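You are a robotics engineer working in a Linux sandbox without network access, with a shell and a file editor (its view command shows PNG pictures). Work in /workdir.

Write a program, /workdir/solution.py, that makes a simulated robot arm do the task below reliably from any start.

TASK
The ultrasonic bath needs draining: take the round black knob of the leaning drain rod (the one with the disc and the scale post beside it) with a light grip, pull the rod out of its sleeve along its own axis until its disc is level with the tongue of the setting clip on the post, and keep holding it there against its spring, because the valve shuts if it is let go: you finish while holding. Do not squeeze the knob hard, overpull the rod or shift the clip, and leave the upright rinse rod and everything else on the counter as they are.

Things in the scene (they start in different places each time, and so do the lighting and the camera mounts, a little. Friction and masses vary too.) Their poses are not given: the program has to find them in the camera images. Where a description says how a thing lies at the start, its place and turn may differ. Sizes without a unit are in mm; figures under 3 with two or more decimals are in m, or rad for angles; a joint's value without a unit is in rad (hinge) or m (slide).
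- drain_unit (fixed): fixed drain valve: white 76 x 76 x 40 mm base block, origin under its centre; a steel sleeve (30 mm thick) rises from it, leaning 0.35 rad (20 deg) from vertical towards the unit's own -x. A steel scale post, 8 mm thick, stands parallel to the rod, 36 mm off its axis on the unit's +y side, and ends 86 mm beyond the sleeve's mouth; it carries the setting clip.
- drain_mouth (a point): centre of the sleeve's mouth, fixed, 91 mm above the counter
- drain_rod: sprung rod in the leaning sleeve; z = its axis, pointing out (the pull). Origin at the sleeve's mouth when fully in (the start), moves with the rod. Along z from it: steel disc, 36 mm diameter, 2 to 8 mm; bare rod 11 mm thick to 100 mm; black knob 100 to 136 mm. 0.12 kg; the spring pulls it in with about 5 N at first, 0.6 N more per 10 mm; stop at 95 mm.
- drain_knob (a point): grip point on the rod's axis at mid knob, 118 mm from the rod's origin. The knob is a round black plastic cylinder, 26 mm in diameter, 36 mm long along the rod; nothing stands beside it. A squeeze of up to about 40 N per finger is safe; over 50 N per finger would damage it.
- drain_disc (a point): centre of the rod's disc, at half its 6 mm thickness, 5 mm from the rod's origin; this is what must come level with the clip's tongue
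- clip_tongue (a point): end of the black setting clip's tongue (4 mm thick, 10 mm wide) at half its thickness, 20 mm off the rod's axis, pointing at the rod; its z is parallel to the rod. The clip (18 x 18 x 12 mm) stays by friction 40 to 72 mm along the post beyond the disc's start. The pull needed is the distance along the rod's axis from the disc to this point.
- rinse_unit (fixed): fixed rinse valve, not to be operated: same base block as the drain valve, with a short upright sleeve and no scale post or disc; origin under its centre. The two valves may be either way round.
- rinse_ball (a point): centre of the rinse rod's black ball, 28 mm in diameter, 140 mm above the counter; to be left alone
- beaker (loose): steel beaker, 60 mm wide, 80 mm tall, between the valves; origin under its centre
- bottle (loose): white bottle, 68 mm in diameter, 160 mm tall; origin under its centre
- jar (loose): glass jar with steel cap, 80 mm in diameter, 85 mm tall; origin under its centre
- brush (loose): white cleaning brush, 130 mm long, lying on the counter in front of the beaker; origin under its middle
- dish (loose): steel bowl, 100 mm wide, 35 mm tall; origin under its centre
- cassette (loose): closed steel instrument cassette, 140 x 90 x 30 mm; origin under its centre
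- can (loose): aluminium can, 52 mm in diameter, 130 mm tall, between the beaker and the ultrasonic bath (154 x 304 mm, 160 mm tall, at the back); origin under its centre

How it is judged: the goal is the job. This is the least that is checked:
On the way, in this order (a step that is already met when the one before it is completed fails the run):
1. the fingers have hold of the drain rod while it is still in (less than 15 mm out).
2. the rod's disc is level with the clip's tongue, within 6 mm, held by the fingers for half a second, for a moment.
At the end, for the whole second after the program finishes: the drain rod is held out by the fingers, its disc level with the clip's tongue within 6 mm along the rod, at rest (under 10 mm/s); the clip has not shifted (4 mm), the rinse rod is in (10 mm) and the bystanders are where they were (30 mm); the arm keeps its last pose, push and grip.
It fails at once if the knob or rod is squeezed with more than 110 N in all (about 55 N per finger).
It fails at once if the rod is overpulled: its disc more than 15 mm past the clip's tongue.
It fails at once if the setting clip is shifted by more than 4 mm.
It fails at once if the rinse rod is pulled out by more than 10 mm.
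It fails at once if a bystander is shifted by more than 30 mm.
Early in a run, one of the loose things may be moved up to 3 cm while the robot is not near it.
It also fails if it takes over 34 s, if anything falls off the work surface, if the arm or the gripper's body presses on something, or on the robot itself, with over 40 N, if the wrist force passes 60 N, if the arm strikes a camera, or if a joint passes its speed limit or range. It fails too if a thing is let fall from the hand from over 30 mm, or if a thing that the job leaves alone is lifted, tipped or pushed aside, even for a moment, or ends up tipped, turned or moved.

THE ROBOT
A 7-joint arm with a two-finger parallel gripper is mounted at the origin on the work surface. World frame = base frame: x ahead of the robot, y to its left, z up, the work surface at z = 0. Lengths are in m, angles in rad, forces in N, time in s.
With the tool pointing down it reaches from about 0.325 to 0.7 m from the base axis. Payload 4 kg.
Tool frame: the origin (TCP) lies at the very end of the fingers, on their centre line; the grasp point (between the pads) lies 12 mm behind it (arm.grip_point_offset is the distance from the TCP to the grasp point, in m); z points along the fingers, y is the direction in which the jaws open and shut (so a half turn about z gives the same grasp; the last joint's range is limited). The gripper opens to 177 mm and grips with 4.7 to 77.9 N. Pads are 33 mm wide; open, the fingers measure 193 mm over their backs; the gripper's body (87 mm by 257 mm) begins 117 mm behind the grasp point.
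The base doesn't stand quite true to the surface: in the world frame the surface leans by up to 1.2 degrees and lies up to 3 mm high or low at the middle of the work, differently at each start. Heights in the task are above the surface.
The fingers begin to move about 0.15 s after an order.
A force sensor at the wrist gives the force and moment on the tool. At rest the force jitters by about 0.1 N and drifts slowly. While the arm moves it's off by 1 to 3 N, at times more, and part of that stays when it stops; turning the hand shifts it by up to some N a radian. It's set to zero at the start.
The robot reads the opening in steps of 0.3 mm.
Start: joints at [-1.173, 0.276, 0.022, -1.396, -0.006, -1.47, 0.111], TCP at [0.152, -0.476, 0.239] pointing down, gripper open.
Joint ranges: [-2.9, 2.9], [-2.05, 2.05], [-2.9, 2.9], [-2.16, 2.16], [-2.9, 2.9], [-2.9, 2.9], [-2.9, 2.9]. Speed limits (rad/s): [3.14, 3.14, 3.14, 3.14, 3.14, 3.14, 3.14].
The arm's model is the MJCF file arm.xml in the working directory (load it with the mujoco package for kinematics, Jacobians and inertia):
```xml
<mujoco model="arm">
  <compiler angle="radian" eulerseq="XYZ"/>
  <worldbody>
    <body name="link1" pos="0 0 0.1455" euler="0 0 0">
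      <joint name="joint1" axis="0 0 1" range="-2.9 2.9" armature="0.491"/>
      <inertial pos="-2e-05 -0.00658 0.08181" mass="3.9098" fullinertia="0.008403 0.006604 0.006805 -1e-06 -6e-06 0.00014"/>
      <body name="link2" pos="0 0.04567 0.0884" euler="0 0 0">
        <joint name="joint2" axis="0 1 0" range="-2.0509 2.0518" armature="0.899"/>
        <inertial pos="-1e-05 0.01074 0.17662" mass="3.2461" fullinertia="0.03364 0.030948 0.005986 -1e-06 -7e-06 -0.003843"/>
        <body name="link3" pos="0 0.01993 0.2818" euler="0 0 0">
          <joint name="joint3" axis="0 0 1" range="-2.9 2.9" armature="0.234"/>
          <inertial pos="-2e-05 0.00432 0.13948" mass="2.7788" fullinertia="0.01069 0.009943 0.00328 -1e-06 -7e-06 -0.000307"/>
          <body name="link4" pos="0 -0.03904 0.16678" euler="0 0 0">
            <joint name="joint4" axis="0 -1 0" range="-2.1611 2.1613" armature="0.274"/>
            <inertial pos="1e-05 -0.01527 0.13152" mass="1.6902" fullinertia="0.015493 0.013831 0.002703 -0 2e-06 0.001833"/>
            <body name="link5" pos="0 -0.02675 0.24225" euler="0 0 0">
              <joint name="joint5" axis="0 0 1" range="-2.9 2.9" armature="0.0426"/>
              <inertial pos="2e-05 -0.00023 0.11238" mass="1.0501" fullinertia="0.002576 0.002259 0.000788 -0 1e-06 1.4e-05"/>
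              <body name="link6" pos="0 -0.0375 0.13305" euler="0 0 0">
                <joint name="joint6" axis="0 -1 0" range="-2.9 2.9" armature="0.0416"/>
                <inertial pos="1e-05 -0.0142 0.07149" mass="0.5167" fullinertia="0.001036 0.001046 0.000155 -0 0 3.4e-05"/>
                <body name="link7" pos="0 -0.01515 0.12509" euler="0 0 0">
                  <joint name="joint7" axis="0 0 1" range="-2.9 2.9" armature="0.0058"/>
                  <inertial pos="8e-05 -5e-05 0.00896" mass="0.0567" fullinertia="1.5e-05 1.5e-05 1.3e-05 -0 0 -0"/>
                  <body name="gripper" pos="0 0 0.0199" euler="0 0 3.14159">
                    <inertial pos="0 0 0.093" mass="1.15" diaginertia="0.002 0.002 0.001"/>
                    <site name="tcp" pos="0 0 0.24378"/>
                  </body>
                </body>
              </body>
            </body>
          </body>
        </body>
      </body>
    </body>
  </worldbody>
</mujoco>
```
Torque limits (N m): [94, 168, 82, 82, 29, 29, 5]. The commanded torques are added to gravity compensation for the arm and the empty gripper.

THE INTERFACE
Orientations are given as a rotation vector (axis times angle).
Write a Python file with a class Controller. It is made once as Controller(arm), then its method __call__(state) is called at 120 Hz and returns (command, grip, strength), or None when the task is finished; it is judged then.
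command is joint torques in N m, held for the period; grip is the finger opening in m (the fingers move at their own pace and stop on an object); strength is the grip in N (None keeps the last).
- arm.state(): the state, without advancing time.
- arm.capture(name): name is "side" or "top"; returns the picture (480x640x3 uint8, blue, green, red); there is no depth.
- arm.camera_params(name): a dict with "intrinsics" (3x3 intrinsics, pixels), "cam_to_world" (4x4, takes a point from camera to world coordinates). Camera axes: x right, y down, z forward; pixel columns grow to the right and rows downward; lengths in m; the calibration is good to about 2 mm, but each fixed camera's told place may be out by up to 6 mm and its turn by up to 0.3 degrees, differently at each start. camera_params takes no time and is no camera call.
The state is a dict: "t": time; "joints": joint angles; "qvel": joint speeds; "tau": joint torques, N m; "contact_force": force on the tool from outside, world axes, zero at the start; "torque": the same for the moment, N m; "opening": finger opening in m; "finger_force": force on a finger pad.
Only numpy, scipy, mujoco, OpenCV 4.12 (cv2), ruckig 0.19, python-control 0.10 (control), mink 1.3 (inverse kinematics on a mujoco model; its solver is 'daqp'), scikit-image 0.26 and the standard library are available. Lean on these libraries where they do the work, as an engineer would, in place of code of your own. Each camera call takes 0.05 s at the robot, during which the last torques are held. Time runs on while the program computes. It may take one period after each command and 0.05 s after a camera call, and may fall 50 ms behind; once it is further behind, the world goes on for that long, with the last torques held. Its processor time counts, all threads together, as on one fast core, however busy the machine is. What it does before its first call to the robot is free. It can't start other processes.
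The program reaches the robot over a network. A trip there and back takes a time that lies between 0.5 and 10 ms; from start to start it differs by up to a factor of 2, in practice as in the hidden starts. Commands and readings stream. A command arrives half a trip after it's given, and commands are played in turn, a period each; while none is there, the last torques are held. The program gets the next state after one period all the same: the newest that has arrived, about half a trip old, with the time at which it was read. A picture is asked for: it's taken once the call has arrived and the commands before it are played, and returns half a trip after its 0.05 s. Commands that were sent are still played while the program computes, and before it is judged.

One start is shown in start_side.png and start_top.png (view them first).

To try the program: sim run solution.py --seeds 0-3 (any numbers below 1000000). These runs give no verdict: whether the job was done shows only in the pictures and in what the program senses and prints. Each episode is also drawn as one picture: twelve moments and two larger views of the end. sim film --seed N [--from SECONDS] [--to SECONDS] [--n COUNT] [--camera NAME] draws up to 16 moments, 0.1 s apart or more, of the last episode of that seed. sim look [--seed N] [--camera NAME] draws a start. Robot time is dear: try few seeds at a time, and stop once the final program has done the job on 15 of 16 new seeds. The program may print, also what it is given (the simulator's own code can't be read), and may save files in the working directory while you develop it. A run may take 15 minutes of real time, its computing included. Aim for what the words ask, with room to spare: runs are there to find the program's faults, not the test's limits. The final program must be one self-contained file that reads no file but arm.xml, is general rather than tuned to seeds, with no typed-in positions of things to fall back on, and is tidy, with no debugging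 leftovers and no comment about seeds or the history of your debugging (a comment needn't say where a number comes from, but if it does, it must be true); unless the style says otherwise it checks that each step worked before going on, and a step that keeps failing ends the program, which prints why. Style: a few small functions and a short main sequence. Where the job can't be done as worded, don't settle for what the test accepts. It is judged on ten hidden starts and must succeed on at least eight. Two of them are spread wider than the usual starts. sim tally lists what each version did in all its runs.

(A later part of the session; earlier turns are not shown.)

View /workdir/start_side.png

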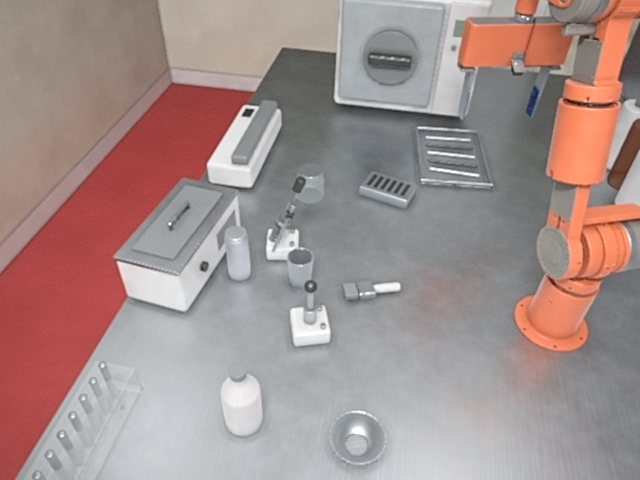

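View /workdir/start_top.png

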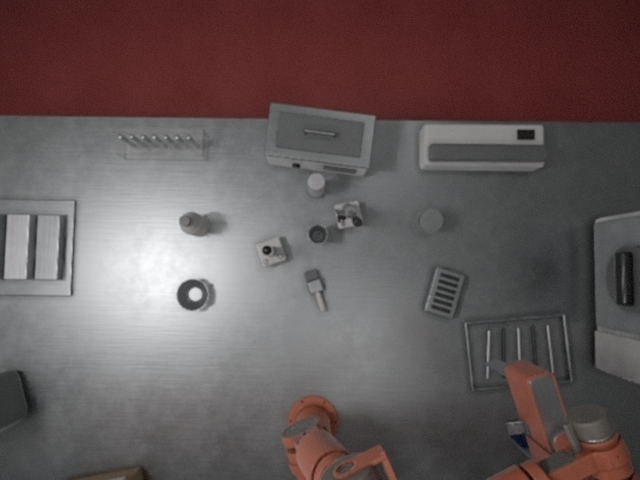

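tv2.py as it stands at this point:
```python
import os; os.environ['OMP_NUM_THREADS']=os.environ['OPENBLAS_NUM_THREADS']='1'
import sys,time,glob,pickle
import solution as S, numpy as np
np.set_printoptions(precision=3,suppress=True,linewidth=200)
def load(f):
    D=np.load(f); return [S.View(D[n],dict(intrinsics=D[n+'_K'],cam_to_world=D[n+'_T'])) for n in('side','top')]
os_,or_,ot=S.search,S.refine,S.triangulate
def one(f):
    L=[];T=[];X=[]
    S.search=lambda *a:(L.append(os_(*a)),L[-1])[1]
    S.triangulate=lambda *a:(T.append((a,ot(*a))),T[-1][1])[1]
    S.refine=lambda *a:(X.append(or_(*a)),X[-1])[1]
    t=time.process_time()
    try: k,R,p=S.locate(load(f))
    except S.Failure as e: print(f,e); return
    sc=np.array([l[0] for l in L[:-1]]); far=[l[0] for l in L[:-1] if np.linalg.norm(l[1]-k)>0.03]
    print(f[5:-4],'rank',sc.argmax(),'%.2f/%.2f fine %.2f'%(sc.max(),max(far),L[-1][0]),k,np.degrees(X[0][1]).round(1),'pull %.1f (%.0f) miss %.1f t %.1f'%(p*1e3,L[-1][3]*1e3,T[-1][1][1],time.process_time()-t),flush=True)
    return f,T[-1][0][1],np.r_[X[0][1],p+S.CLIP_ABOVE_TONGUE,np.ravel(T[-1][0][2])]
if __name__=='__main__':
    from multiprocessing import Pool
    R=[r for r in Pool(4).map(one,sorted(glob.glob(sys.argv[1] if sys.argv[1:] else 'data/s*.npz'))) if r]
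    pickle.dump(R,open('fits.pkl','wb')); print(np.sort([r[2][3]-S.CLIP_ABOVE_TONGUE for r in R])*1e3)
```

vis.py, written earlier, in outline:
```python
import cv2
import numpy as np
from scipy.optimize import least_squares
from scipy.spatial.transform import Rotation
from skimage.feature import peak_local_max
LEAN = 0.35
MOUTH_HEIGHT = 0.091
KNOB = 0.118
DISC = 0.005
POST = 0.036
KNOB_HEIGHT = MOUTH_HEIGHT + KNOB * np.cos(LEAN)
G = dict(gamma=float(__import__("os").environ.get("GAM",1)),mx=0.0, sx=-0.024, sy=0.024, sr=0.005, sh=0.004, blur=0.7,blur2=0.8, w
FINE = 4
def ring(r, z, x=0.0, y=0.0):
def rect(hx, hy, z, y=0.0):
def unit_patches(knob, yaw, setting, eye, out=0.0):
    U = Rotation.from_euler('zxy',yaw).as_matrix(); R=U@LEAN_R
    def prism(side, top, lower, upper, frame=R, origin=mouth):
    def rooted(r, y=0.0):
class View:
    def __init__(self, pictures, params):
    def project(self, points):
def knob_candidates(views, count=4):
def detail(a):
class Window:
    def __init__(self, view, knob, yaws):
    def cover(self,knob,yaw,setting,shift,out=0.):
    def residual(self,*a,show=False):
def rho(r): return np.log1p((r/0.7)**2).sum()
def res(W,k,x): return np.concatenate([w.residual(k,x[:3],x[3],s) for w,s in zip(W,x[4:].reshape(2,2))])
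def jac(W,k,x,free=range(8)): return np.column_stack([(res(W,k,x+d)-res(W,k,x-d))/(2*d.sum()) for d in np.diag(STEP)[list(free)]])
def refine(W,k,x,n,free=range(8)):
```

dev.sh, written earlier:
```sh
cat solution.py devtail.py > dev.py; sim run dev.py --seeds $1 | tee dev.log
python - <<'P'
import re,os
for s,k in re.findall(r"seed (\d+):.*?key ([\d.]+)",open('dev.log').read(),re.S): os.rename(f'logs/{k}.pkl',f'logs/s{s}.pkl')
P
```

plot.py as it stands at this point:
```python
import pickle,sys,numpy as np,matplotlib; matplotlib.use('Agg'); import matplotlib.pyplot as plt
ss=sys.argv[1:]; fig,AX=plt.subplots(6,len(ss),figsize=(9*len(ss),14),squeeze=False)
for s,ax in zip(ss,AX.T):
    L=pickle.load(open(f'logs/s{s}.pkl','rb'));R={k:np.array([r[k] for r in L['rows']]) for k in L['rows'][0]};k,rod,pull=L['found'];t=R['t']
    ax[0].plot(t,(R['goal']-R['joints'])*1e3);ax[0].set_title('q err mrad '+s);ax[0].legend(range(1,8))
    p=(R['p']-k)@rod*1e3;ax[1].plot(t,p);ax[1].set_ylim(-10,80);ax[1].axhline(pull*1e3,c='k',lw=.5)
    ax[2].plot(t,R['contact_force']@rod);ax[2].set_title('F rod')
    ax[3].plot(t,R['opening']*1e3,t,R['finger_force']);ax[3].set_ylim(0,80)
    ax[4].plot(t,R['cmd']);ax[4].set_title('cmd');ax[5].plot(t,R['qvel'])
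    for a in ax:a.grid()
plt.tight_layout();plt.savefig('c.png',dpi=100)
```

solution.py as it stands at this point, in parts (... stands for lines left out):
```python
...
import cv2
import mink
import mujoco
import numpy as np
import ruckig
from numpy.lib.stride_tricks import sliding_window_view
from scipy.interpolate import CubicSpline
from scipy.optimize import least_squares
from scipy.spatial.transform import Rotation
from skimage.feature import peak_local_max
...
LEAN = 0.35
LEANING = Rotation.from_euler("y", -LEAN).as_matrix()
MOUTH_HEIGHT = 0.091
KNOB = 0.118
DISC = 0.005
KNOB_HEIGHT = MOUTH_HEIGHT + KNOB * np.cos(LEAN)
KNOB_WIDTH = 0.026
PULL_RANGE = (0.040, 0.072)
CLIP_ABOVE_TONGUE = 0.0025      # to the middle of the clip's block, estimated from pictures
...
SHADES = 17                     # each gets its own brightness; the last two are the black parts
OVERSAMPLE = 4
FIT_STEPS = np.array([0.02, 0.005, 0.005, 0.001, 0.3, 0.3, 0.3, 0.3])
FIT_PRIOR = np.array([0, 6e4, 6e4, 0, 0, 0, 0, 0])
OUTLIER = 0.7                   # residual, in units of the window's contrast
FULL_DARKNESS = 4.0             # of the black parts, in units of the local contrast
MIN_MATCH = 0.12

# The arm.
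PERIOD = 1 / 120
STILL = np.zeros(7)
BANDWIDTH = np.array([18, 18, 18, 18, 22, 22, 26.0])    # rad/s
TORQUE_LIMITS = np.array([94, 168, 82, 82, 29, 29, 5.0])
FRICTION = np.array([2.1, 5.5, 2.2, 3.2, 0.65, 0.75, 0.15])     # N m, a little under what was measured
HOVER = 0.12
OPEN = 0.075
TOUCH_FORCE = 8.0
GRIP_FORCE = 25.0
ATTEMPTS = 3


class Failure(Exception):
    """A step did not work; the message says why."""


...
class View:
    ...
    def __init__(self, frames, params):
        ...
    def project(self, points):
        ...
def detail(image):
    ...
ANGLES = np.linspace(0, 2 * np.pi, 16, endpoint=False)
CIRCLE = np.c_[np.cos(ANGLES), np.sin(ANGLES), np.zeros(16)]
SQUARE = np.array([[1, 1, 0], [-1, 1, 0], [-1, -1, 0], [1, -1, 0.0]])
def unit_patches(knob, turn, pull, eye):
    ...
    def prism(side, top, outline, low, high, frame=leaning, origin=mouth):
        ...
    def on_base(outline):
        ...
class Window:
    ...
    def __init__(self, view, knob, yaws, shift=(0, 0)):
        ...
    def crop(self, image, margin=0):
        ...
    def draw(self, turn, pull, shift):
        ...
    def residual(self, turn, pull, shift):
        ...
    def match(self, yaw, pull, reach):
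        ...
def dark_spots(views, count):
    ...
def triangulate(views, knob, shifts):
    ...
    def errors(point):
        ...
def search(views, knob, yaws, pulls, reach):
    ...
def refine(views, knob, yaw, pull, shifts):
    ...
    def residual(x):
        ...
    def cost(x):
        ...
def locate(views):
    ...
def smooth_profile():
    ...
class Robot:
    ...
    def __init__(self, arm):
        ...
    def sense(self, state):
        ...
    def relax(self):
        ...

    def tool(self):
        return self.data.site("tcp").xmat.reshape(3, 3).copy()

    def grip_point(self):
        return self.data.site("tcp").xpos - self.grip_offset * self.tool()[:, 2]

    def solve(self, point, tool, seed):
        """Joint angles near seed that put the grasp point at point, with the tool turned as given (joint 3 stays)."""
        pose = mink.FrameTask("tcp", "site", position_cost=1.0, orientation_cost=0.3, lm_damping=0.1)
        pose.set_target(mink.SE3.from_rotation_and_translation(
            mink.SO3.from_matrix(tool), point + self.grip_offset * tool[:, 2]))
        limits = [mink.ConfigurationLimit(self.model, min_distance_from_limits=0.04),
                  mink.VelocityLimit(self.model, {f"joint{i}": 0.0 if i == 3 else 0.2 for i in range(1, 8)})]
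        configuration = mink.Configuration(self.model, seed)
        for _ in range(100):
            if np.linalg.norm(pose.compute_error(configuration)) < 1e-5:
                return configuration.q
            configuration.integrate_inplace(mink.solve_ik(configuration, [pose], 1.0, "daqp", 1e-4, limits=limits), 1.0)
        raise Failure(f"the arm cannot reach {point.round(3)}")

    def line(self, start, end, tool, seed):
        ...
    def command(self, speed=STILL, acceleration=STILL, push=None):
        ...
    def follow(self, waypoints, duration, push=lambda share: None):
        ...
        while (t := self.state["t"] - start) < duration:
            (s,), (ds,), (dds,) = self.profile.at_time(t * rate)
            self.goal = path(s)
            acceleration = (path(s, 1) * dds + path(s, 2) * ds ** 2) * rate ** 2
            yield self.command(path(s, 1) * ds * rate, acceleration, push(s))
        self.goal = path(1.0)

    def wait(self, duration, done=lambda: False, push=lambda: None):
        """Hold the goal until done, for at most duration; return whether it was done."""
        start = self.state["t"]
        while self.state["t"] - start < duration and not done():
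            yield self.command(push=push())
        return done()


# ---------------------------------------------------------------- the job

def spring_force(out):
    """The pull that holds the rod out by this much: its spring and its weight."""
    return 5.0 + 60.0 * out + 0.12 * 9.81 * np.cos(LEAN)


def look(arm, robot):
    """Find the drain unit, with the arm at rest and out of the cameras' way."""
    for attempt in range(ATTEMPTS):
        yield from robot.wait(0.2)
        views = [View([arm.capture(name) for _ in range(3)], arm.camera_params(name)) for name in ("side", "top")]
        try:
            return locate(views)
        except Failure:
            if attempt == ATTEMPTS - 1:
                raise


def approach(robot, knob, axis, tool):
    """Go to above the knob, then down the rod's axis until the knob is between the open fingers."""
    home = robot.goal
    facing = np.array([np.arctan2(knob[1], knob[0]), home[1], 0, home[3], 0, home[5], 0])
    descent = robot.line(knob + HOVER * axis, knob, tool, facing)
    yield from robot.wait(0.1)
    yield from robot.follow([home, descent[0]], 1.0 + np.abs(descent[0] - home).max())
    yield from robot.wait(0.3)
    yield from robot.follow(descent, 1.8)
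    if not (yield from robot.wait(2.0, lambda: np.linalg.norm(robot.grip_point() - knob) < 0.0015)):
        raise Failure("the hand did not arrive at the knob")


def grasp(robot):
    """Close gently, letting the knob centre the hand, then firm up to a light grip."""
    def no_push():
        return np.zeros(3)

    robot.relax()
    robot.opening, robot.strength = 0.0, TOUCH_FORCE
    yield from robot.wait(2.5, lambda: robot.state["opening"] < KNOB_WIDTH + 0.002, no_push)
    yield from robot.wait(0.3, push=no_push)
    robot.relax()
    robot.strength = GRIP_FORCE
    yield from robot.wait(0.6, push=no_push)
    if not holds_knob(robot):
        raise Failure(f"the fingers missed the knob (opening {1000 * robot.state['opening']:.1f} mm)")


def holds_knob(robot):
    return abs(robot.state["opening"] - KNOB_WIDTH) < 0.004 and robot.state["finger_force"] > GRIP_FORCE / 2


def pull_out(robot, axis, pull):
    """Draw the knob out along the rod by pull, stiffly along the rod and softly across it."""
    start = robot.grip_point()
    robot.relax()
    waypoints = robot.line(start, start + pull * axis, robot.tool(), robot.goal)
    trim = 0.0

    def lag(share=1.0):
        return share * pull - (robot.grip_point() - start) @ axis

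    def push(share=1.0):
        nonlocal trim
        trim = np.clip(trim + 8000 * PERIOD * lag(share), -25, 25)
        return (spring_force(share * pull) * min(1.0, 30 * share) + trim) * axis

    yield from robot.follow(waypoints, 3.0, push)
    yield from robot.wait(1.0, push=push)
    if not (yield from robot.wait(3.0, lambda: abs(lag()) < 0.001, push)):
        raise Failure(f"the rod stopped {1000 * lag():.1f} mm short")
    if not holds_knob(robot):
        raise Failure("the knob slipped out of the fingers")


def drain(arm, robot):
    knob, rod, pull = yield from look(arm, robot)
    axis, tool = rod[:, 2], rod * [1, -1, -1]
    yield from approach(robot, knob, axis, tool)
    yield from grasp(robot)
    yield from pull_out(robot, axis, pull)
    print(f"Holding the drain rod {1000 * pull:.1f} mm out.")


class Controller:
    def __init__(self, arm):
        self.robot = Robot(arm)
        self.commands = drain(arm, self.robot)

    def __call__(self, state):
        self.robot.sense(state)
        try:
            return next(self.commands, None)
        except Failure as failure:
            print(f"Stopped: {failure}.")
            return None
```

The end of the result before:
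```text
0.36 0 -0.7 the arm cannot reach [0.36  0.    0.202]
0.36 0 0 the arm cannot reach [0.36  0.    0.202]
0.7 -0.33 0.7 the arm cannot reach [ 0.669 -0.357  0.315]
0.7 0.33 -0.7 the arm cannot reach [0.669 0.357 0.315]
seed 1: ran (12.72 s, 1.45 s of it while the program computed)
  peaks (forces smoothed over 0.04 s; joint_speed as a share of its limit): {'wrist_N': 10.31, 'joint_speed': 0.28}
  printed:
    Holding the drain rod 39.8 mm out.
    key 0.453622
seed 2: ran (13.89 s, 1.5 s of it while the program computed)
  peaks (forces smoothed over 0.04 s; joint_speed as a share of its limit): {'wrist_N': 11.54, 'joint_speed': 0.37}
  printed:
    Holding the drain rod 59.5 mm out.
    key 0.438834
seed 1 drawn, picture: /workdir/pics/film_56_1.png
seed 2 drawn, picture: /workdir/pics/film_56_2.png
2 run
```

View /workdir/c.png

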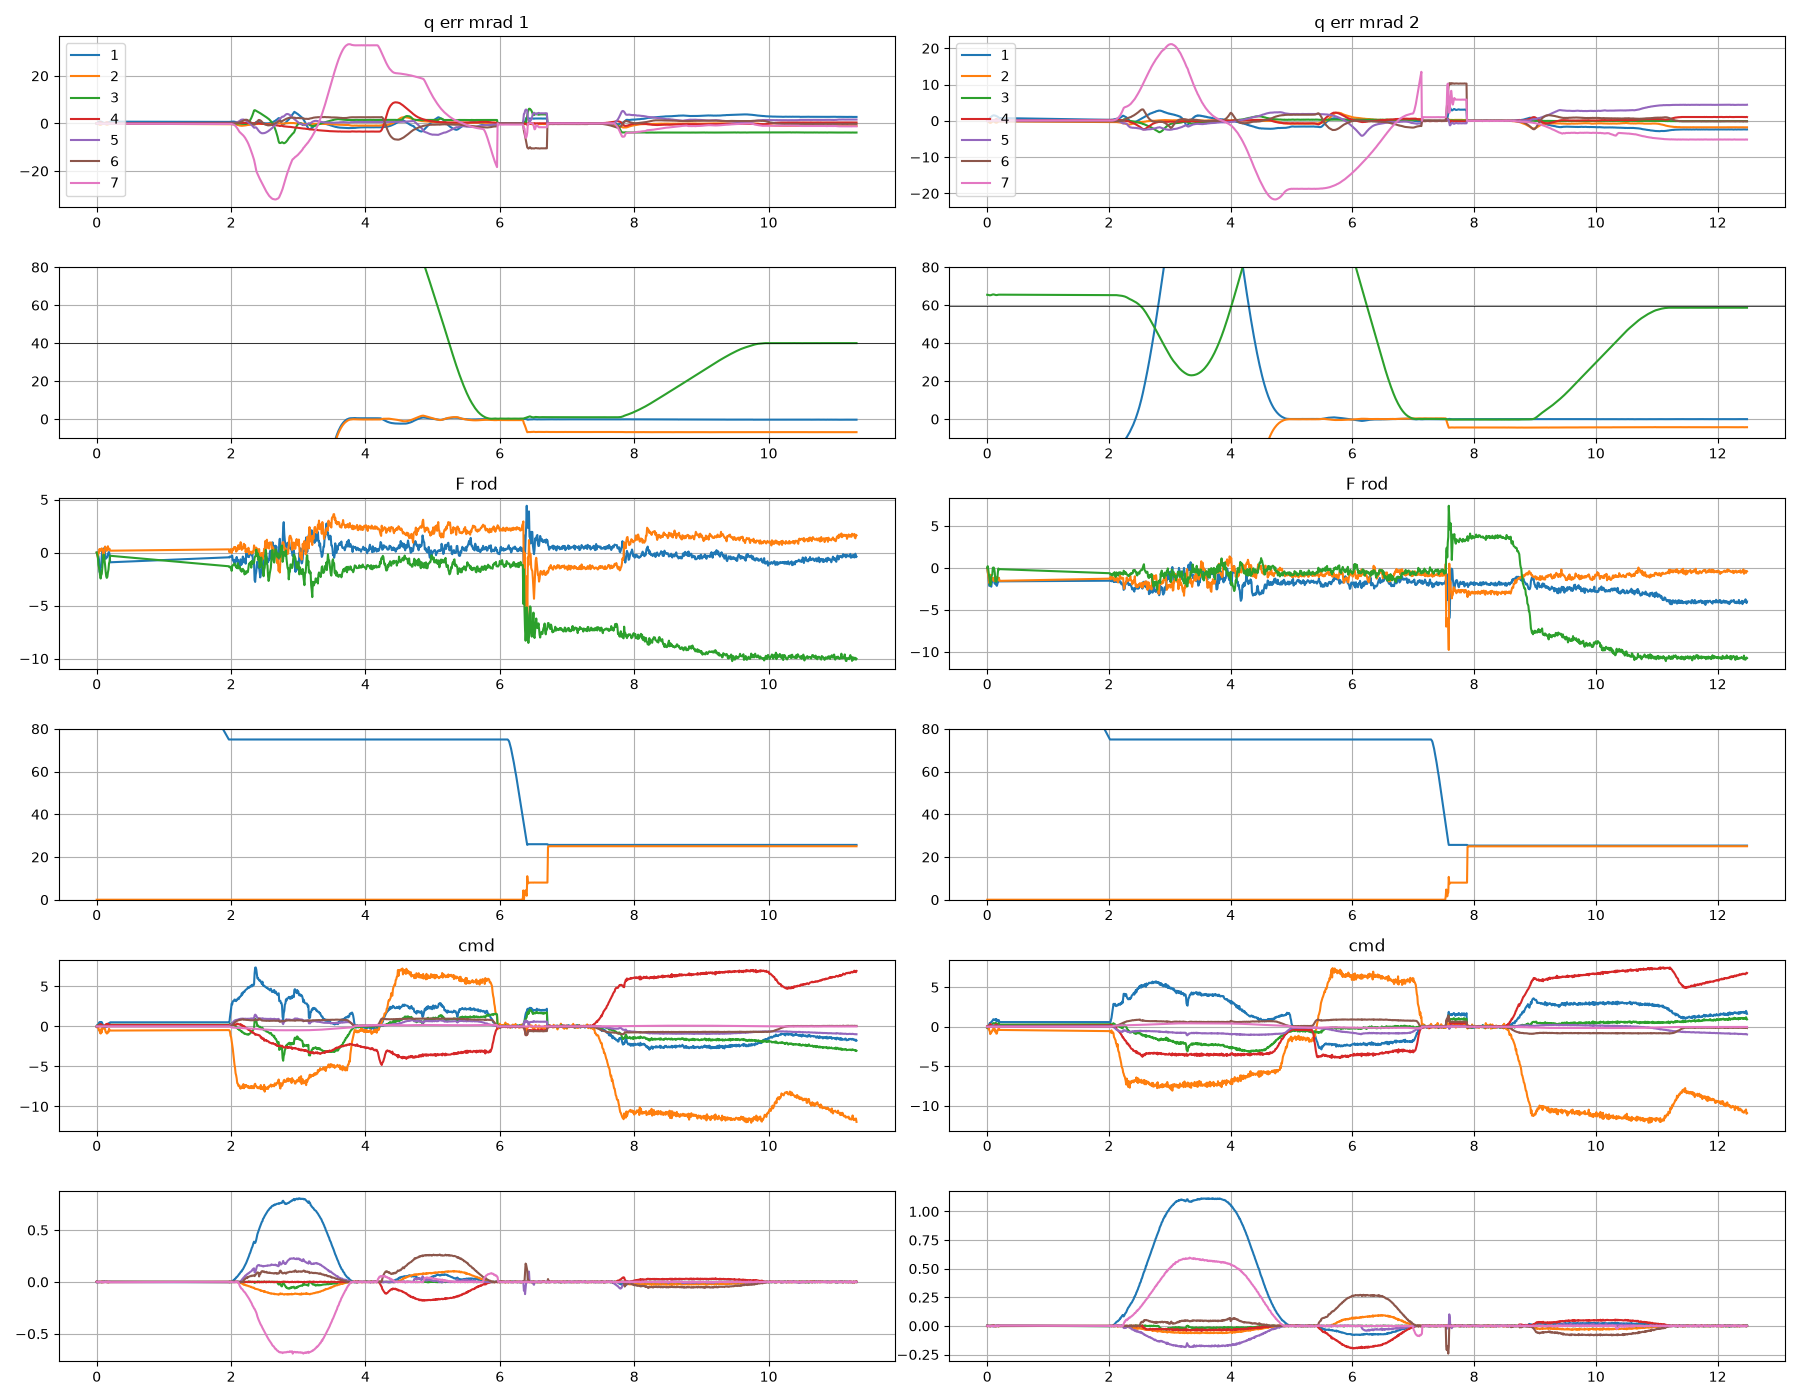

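```bash
cd /workdir; cat > endchk.py <<'E'
from tv2 import *
import vis,cv2
from multiprocessing import Pool
def mk(g,eye,mat):
    v=S.View.__new__(S.View);v.gray,v.eye,v.matrix=g,eye,mat;v.detail=S.detail(g);v.levelled=v.detail/np.sqrt(cv2.GaussianBlur(v.detail**2,(0,0),3)+4);return v
def chk(s):
    L=pickle.load(open(f'logs/s{s}.pkl','rb'));V=[mk(*v) for v in L['views']];T=[];X=[]
    S.triangulate=lambda *a:(T.append(a),ot(*a))[1];S.refine=lambda *a:(X.append(or_(*a)),X[-1])[1]
    k1,rod,pull=S.locate(V);k,sh,turn=T[-1][1],T[-1][2][0],X[0][1]
    E=mk(L['end'][0],V[0].eye,V[0].matrix);w=vis.Window(E,k,[turn[0]-.1,turn[0]+.1])
    yy,xx=np.mgrid[:w.h,:w.w];c=E.project(k+(pull+.005-.118)*rod[:,2])+sh-w.lo;m=(np.hypot(xx-c[0],yy-c[1])<17).ravel()
    outs=pull+np.arange(-.014,.0141,.0005);cs=[]
    for o in outs:
        A=vis.detail(w.cover(k,turn,pull+.0025,sh,o)).reshape(-1,vis.NL-1)[m];b=w.target[m]
        cs.append(((b-A@np.linalg.solve(A.T@A+.05*np.eye(A.shape[1]),A.T@b))**2).sum()/(b@b))
    o=outs[np.argmin(cs)]
    R={q:np.array([r[q] for r in L['rows']]) for q in ('p','opening','t','finger_force','contact_force')};p=(R['p']-k1)@rod;i=np.argmax(R['finger_force']>20)
    print(f"{s}: pull {pull*1e3:.1f} hand {1e3*(p[-1,2]-p[i,2]):.1f} max {1e3*(p[i:,2].max()-p[i,2]):.1f} disc-tongue seen {1e3*(o-pull):+.1f} (cost {min(cs):.2f}/{max(cs):.2f}) grasp shift {(p[i]*1e3).round(1)} lateral drift {((p[-1]-p[i])[:2]*1e3).round(1)} finger max {R['finger_force'].max():.0f} open {R['opening'][-1]*1e3:.1f}")
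    row=[]
    for v,out,dr in((V[0],0,0),(E,o,0),(E,pull,1)):
        lo=np.round(c+w.lo).astype(int)-[16,25];im=v.gray[lo[1]:lo[1]+56,lo[0]:lo[0]+32];im=(im-im.min())/np.ptp(im)*255
        im=cv2.cvtColor(cv2.resize(im,None,fx=5,fy=5,interpolation=cv2.INTER_CUBIC).clip(0,255).astype(np.uint8),cv2.COLOR_GRAY2BGR)
        if dr:
          for l,p in vis.unit_patches(k,turn,pull+.0025,v.eye,out):
            if l==10: cv2.polylines(im,[cv2.convexHull(((v.project(p)+sh-lo+.5)*5-.5).round().astype(np.int32))],True,(0,255,0),1)
        row.append(im)
    im=np.hstack(row);cv2.putText(im,s,(3,15),0,.55,(0,255,255),2);return im
t=Pool(4).map(chk,sys.argv[1:]);t+=[t[0]*0]*(-len(t)%4)
cv2.imwrite('z.png',np.vstack([np.hstack(t[i:i+4]) for i in range(0,len(t),4)]))
E
python - <<'E'
s=open('solution.py').read()
a=s.index("    yield from robot.follow(waypoints, 3.0, push)");b=s.index("def drain(")
s=s[:a]+'''    yield from robot.follow(waypoints, 3.0, push)
    yield from robot.wait(3.0, lambda: abs(lag()) < 0.0006, push)
    yield from robot.wait(1.0, push=lambda: spring_force(pull) * axis)
    if abs(lag()) > 0.002:
        raise Failure(f"the rod came to rest {1000 * abs(lag()):.1f} mm from the clip's tongue")
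    if not holds_knob(robot):
        raise Failure("the knob slipped out of the fingers")


'''+s[b:]
open('solution.py','w').write(s)
E
bash dev.sh 3-8 | grep -v drawn; python endchk.py 1 2 3 4 5 6 7 8
```

View /workdir/z.png

```text
seed 3: ran (14.32 s, 1.63 s of it while the program computed)
  peaks (forces smoothed over 0.04 s; joint_speed as a share of its limit): {'wrist_N': 10.58, 'joint_speed': 0.27}
  printed:
    Holding the drain rod 43.7 mm out.
    key 0.431709
seed 4: ran (15.44 s, 1.69 s of it while the program computed)
  peaks (forces smoothed over 0.04 s; joint_speed as a share of its limit): {'wrist_N': 11.53, 'joint_speed': 0.35}
  printed:
    Holding the drain rod 57.1 mm out.
    key 0.449960
seed 5: ran (12.84 s, 1.5 s of it while the program computed)
  peaks (forces smoothed over 0.04 s; joint_speed as a share of its limit): {'wrist_N': 12.09, 'joint_speed': 0.27}
  printed:
    Holding the drain rod 72.0 mm out.
    key 0.444392
seed 6: ran (15.34 s, 1.66 s of it while the program computed)
  peaks (forces smoothed over 0.04 s; joint_speed as a share of its limit): {'wrist_N': 10.69, 'joint_speed': 0.33}
  printed:
    Holding the drain rod 42.8 mm out.
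    key 0.489168
seed 7: ran (14.01 s, 1.86 s of it while the program computed)
  peaks (forces smoothed over 0.04 s; joint_speed as a share of its limit): {'wrist_N': 10.86, 'joint_speed': 0.31}
  printed:
    Holding the drain rod 54.5 mm out.
    key 0.419265
seed 8: ran (14.32 s, 1.76 s of it while the program computed)
  peaks (forces smoothed over 0.04 s; joint_speed as a share of its limit): {'wrist_N': 11.72, 'joint_speed': 0.35}
  printed:
    Holding the drain rod 53.3 mm out.
    key 0.472457
6 run
1: pull 39.8 hand 39.0 max 39.0 disc-tongue seen +0.5 (cost 0.45/0.57) grasp shift [-0.1 -6.8  1. ] lateral drift [-0.2 -0.1] finger max 25 open 25.7
5: pull 72.0 hand 71.6 max 71.6 disc-tongue seen -2.0 (cost 0.53/0.69) grasp shift [ 0.3 -3.9  0.2] lateral drift [-0.1 -0.5] finger max 25 open 25.7
2: pull 59.5 hand 58.9 max 58.9 disc-tongue seen -0.5 (cost 0.25/0.52) grasp shift [-0.1 -4.4 -0.2] lateral drift [0.  0.2] finger max 25 open 25.3
8: pull 53.3 hand 52.8 max 52.8 disc-tongue seen -1.0 (cost 0.14/0.78) grasp shift [ 0.1  4.6 -0. ] lateral drift [-0.1 -0.1] finger max 25 open 25.7
4: pull 57.1 hand 56.5 max 56.6 disc-tongue seen +0.0 (cost 0.31/0.53) grasp shift [-0.3 -0.2  0.1] lateral drift [-0.3  0. ] finger max 25 open 25.7
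7: pull 54.5 hand 54.0 max 54.0 disc-tongue seen +0.0 (cost 0.33/0.38) grasp shift [ 0.2 -2.   0.1] lateral drift [ 0.1 -0.3] finger max 25 open 25.7
3: pull 43.7 hand 43.2 max 43.2 disc-tongue seen +9.5 (cost 0.68/0.74) grasp shift [0.  1.1 0. ] lateral drift [-0.1 -0.3] finger max 25 open 25.7
6: pull 42.8 hand 42.2 max 42.2 disc-tongue seen -0.5 (cost 0.32/0.39) grasp shift [-0.  -0.1 -0. ] lateral drift [ 0.1 -0.1] finger max 25 open 25.7
```

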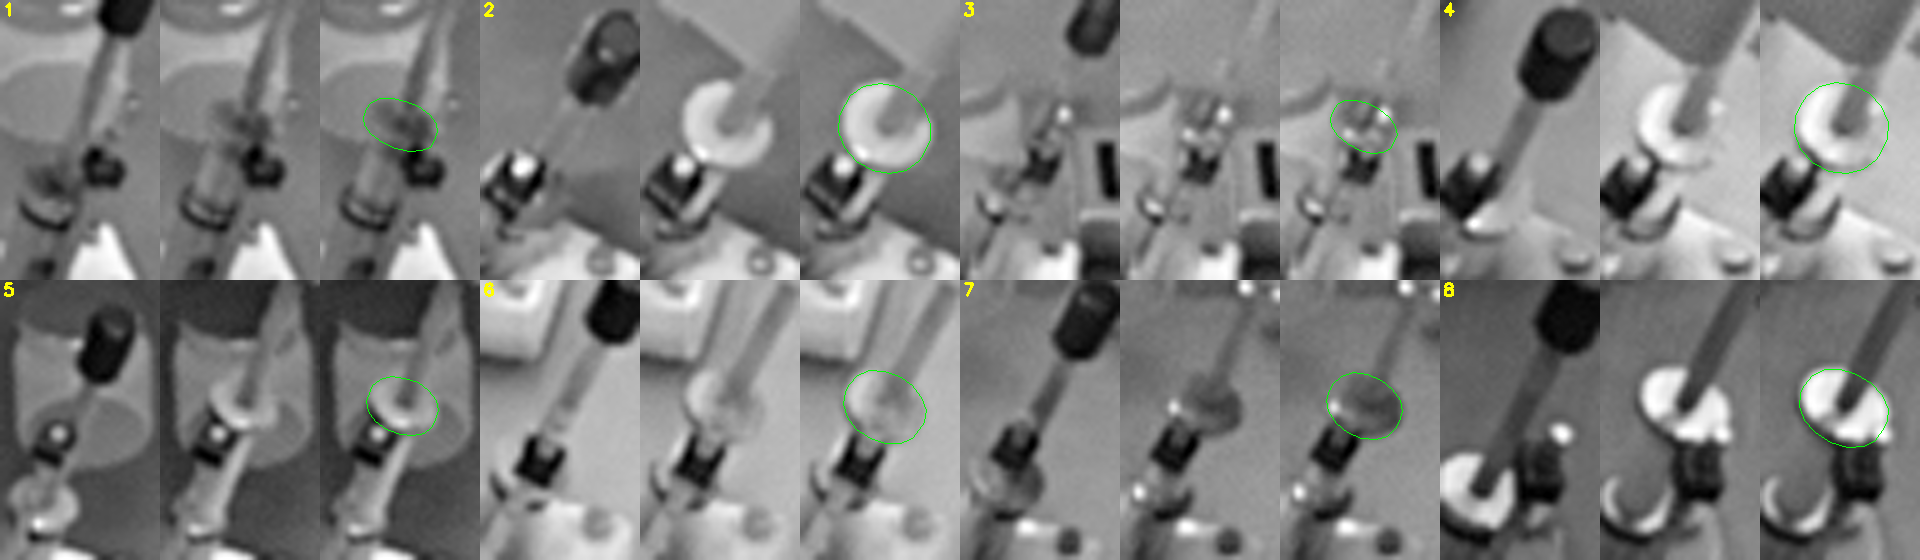

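```bash
cd /workdir; python - <<'E'
s=open('solution.py').read()
a=s.index("def look(arm, robot)");b=s.index("class Controller")
s=s[:a]+'''def look(arm, robot):
    """Find the drain unit, with the arm at rest and out of the cameras' way."""
    yield from robot.wait(0.2)
    found = locate([View([arm.capture(name) for _ in range(3)], arm.camera_params(name)) for name in ("side", "top")])
    yield from robot.wait(0.3)          # the state in hand dates from before the computing
    return found


def approach(robot, knob, rod):
    """Go to above the knob, then down the rod's axis until the knob is between the open fingers."""
    facing = robot.goal * [0, 1, 0, 1, 0, 1, 0]
    facing[0] = np.arctan2(knob[1], knob[0])
    descent = robot.line(knob + HOVER * rod[:, 2], knob, rod * [1, -1, -1], facing)
    yield from robot.travel(descent[0])
    free = robot.force()
    for command in robot.follow(descent, 2.0):
        if np.linalg.norm(robot.force() - free) > BUMP_FORCE:
            raise Failure("the hand bumped into something on the way down")
        yield command
    if not (yield from robot.wait(2.0, lambda: np.linalg.norm(robot.grip_point() - knob) < 0.002)):
        raise Failure("the hand did not arrive at the knob")


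def holds_knob(robot):
    return abs(robot.state["opening"] - KNOB_WIDTH) < 0.004 and robot.state["finger_force"] > GRIP_FORCE / 2


def grasp(robot):
    """Close gently, letting the knob centre the hand, then firm up to a light grip."""
    def no_push():
        return np.zeros(3)

    robot.relax()
    robot.opening, robot.strength = 0.0, TOUCH_FORCE
    yield from robot.wait(1.5, lambda: robot.state["opening"] < KNOB_WIDTH + 0.002, no_push)
    yield from robot.wait(0.3, push=no_push)
    robot.relax()
    robot.strength = GRIP_FORCE
    yield from robot.wait(0.6, push=no_push)
    if not holds_knob(robot):
        raise Failure(f"the fingers missed the knob (opening {1000 * robot.state['opening']:.1f} mm)")


def back_off(robot, home):
    """Open the fingers, withdraw along them and return home."""
    robot.relax()
    if np.allclose(robot.goal, home, atol=0.02):
        return
    robot.opening = OPEN
    yield from robot.wait(0.6)
    start, tool = robot.grip_point(), robot.tool()
    yield from robot.follow(robot.line(start, start - HOVER * tool[:, 2], tool, robot.goal), 1.3)
    yield from robot.travel(home)


def take_knob(arm, robot):
    """Find and grip the knob, afresh if a step fails; return the rod's axis, the pull and the unloaded force."""
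    home = robot.goal
    for attempt in range(1, ATTEMPTS + 1):
        try:
            knob, rod, pull = yield from look(arm, robot)
            yield from approach(robot, knob, rod)
            free = robot.force()
            yield from grasp(robot)
            return rod[:, 2], pull, free
        except Failure as failure:
            print(f"Attempt {attempt}: {failure}.")
            yield from back_off(robot, home)
    raise Failure(f"no hold on the knob after {ATTEMPTS} attempts")


def pull_out(robot, axis, pull):
    """Draw the knob out by pull, exactly along the rod and softly across it, and settle there."""
    robot.relax()
    start = robot.grip_point()
    trim = 0.0

    def lag(share=1.0):
        return share * pull - (robot.grip_point() - start) @ axis

    def push(share=1.0):
        nonlocal trim
        trim = np.clip(trim + 8000 * PERIOD * lag(share), -25, 25)
        return (spring_force(share * pull) * min(1.0, 30 * share) + trim) * axis

    yield from robot.follow(robot.line(start, start + pull * axis, robot.tool(), robot.goal), 3.0, push)
    yield from robot.wait(3.0, lambda: abs(lag()) < 0.0006, push)
    yield from robot.wait(1.0, push=lambda: spring_force(pull) * axis)
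    if abs(lag()) > 0.002:
        raise Failure(f"the rod came to rest {1000 * abs(lag()):.1f} mm from the clip's tongue")


def drain(arm, robot):
    """The main sequence."""
    axis, pull, free = yield from take_knob(arm, robot)
    yield from pull_out(robot, axis, pull)
    load = (free - robot.force()) @ axis
    if not holds_knob(robot) or load < spring_force(pull) / 3:
        raise Failure("the knob slipped out of the fingers")
    print(f"Holding the drain rod {1000 * pull:.1f} mm out against {load:.1f} N.")


'''+s[b:]
s=s.replace('''    def wait(self, duration''','''    def travel(self, joints):
        """Move through free space and settle."""
        yield from self.follow([self.goal, joints], 1.0 + np.abs(joints - self.goal).max())
        yield from self.wait(0.3)

    def wait(self, duration''')
s=s.replace('''    def solve(self''','''    def force(self):
        return np.array(self.state["contact_force"])

    def solve(self''')
s=s.replace("ATTEMPTS = 3","BUMP_FORCE = 12.0\nATTEMPTS = 2")
s=s.replace("HOVER = 0.12\nOPEN = 0.075","HOVER = 0.12                    # where the descent starts, along the rod from the knob\nOPEN = 0.075                    # finger opening on the way to the knob")
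s=s.replace("        yield from robot.wait(0.3)          # the state in hand dates from before the computing","        yield from robot.wait(0.3)")
open('solution.py','w').write(s)
E
cat solution.py devtail.py > fault.py; cat >> fault.py <<'E'
_l2=locate; _n=[0]
def locate(views):
    k,rod,p=_l2(views); _n[0]+=1
    if _n[0]==1: k=k+(-0.04*rod[:,0] if k[1]<0 else -0.04*rod[:,1])
    return k,rod,p
E
sim run fault.py --seeds 9-10; sim film --seed 8 --from 12.5 --n 4
```

```text
seed 9: ran (25.2 s, 3.22 s of it while the program computed)
  peaks (forces smoothed over 0.04 s; joint_speed as a share of its limit): {'wrist_N': 11.41, 'joint_speed': 0.29}
  printed:
    Attempt 1: the fingers missed the knob (opening 0.3 mm).
    Holding the drain rod 53.1 mm out against 9.5 N.
    key 0.460880
seed 10: ran (27.35 s, 3.03 s of it while the program computed)
  peaks (forces smoothed over 0.04 s; joint_speed as a share of its limit): {'wrist_N': 12.14, 'joint_speed': 0.36}
  printed:
    Attempt 1: the hand bumped into something on the way down.
    Holding the drain rod 69.1 mm out against 10.2 N.
    key 0.487663
seed 9 drawn, picture: /workdir/pics/film_64_9.png
seed 10 drawn, picture: /workdir/pics/film_64_10.png
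2 run
picture: /workdir/pics/part_1_8.png
```

View /workdir/pics/part_1_8.png

```bash
cd /workdir; cat solution.py | sed -n '15,50p;245,350p'; python -m pyflakes solution.py; awk 'length>120' solution.py
```

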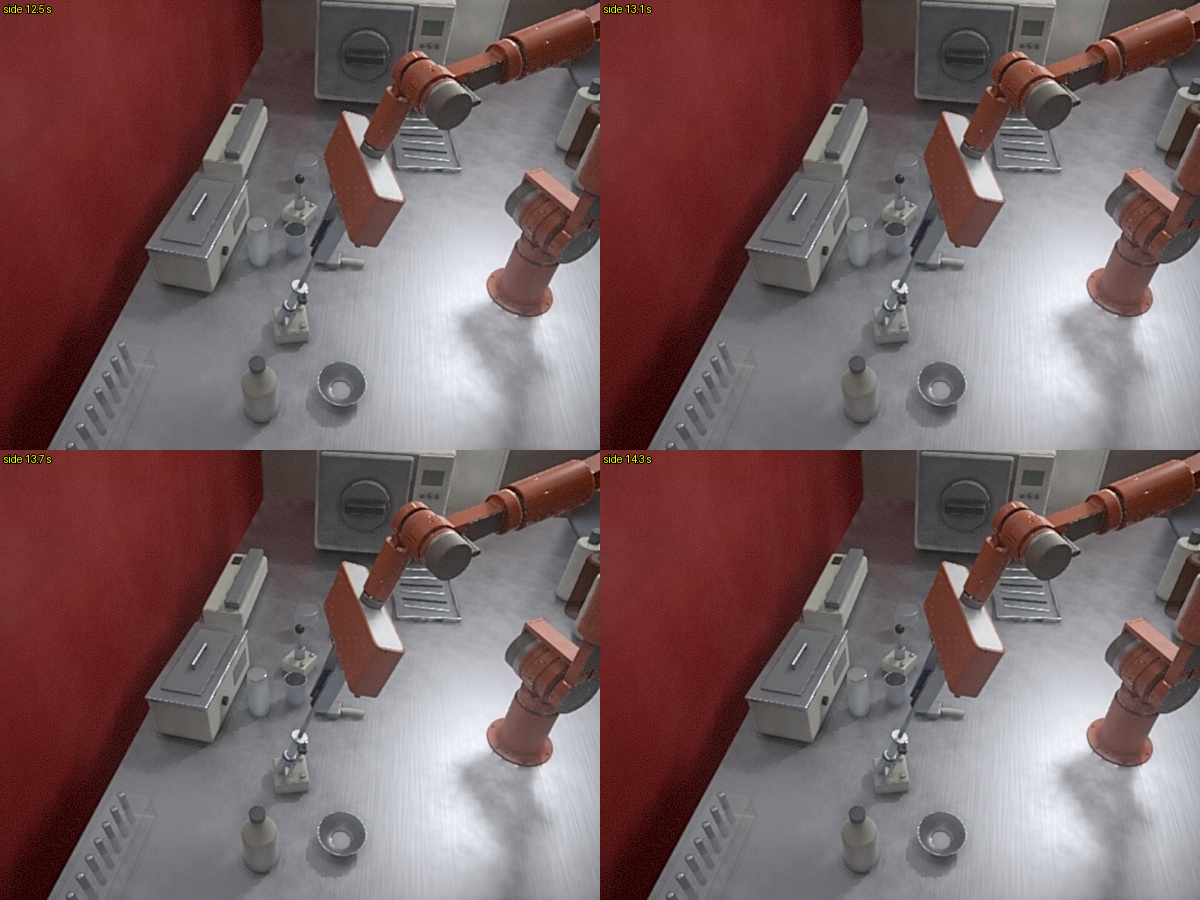

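```text
from skimage.feature import peak_local_max

cv2.setNumThreads(1)

# The drain unit. KNOB and DISC are distances along the rod from the sleeve's mouth.
LEAN = 0.35
LEANING = Rotation.from_euler("y", -LEAN).as_matrix()
MOUTH_HEIGHT = 0.091
KNOB = 0.118
DISC = 0.005
KNOB_HEIGHT = MOUTH_HEIGHT + KNOB * np.cos(LEAN)
KNOB_WIDTH = 0.026
PULL_RANGE = (0.040, 0.072)
CLIP_ABOVE_TONGUE = 0.0025      # to the middle of the clip's block, estimated from pictures

# The fit. Its parameters are the unit's yaw and two tilts, the pull, and a pixel shift per camera.
SHADES = 17                     # each gets its own brightness; the last two are the black parts
OVERSAMPLE = 4
FIT_STEPS = np.array([0.02, 0.005, 0.005, 0.001, 0.3, 0.3, 0.3, 0.3])
FIT_PRIOR = np.array([0, 6e4, 6e4, 0, 0, 0, 0, 0])
OUTLIER = 0.7                   # residual, in units of the window's contrast
FULL_DARKNESS = 4.0             # of the black parts, in units of the local contrast
MIN_MATCH = 0.12

# The arm.
PERIOD = 1 / 120
STILL = np.zeros(7)
BANDWIDTH = np.array([18, 18, 18, 18, 22, 22, 26.0])    # rad/s
TORQUE_LIMITS = np.array([94, 168, 82, 82, 29, 29, 5.0])
FRICTION = np.array([2.1, 5.5, 2.2, 3.2, 0.65, 0.75, 0.15])     # N m, a little under what was measured
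HOVER = 0.12                    # where the descent starts, along the rod from the knob
OPEN = 0.075                    # finger opening on the way to the knob
TOUCH_FORCE = 8.0
GRIP_FORCE = 25.0
BUMP_FORCE = 12.0
ATTEMPTS = 2
        raise Failure(f"the drain unit was not recognised (match {score:.2f})")
    knob, turn, pull = refine(views, *start)
    if not PULL_RANGE[0] - 0.008 < pull < PULL_RANGE[1] + 0.008:
        raise Failure(f"the clip seems to be {1000 * pull:.0f} mm from the disc, which is out of its range")
    return knob, Rotation.from_euler("zxy", turn).as_matrix() @ LEANING, pull


# ---------------------------------------------------------------- moving the arm

def smooth_profile():
    """A jerk-limited run from 0 to 1, which each move stretches to its own duration."""
    request, profile = ruckig.InputParameter(1), ruckig.Trajectory(1)
    request.target_position = [1.0]
    request.max_velocity, request.max_acceleration, request.max_jerk = [1.7], [7.0], [45.0]
    ruckig.Ruckig(1).calculate(request, profile)
    return profile


class Robot:
    """Kinematics and a joint servo. The methods that take time are generators of commands."""

    def __init__(self, arm):
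        self.model = mujoco.MjModel.from_xml_path("arm.xml")
        self.model.opt.gravity[:] = 0           # the arm compensates gravity itself
        self.data = mujoco.MjData(self.model)
        self.grip_offset = arm.grip_point_offset
        self.opening, self.strength = OPEN, TOUCH_FORCE
        self.profile = smooth_profile()
        self.state = self.goal = self.integral = None

    def sense(self, state):
        self.state = state
        self.data.qpos[:], self.data.qvel[:] = state["joints"], state["qvel"]
        mujoco.mj_forward(self.model, self.data)
        if self.goal is None:
            self.relax()

    def relax(self):
        """Take the present pose as the goal and drop the torque built up against friction."""
        self.goal, self.integral = self.data.qpos.copy(), np.zeros(7)

    def tool(self):
        return self.data.site("tcp").xmat.reshape(3, 3).copy()

    def grip_point(self):
        return self.data.site("tcp").xpos - self.grip_offset * self.tool()[:, 2]

    def force(self):
        return np.array(self.state["contact_force"])

    def solve(self, point, tool, seed):
        """Joint angles near seed that put the grasp point at point, with the tool turned as given (joint 3 stays)."""
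        pose = mink.FrameTask("tcp", "site", position_cost=1.0, orientation_cost=0.3, lm_damping=0.1)
        pose.set_target(mink.SE3.from_rotation_and_translation(
            mink.SO3.from_matrix(tool), point + self.grip_offset * tool[:, 2]))
        limits = [mink.ConfigurationLimit(self.model, min_distance_from_limits=0.04),
                  mink.VelocityLimit(self.model, {f"joint{i}": 0.0 if i == 3 else 0.2 for i in range(1, 8)})]
        configuration = mink.Configuration(self.model, seed)
        for _ in range(100):
            if np.linalg.norm(pose.compute_error(configuration)) < 1e-5:
                return configuration.q
            configuration.integrate_inplace(mink.solve_ik(configuration, [pose], 1.0, "daqp", 1e-4, limits=limits), 1.0)
        raise Failure(f"the arm cannot reach {point.round(3)}")

    def line(self, start, end, tool, seed):
        """Joint waypoints along a straight line of the grasp point."""
        waypoints = [seed]
        for point in np.linspace(start, end, 4):
            waypoints.append(self.solve(point, tool, waypoints[-1]))
        return np.array(waypoints[1:])

    def command(self, speed=STILL, acceleration=STILL, push=None):
        """Servo towards self.goal. With a push on the tool, the integral rests and the arm yields softly."""
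        inertia = np.zeros((7, 7))
        mujoco.mj_fullM(self.model, self.data, inertia)
        error = self.goal - self.data.qpos
        stiffness = BANDWIDTH[:, None] * inertia * BANDWIDTH
        damping = 1.5 * np.sqrt(BANDWIDTH)[:, None] * inertia * np.sqrt(BANDWIDTH)
        torque = (stiffness @ error + damping @ (speed - self.data.qvel) + self.integral
                  + inertia @ acceleration + self.data.qfrc_bias + FRICTION * np.tanh(speed / 0.004))
        if push is None:
            self.integral += 3.0 * PERIOD * stiffness @ error
        else:
            mujoco.mj_applyFT(self.model, self.data, push, np.zeros(3), self.grip_point(),
                              self.model.body("gripper").id, torque)
        return np.clip(torque, -TORQUE_LIMITS, TORQUE_LIMITS), self.opening, self.strength

    def follow(self, waypoints, duration, push=lambda share: None):
        """Move smoothly through joint waypoints; push gives the tool's force at each share of the way."""
        path = CubicSpline(np.linspace(0, 1, len(waypoints)), waypoints)
        rate, start = self.profile.duration / duration, self.state["t"]
        while (t := self.state["t"] - start) < duration:
            (s,), (ds,), (dds,) = self.profile.at_time(t * rate)
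            self.goal = path(s)
            acceleration = (path(s, 1) * dds + path(s, 2) * ds ** 2) * rate ** 2
            yield self.command(path(s, 1) * ds * rate, acceleration, push(s))
        self.goal = path(1.0)

    def travel(self, joints):
        """Move through free space and settle."""
        yield from self.follow([self.goal, joints], 1.0 + np.abs(joints - self.goal).max())
        yield from self.wait(0.3)

    def wait(self, duration, done=lambda: False, push=lambda: None):
        """Hold the goal until done, for at most duration; return whether it was done."""
        start = self.state["t"]
```

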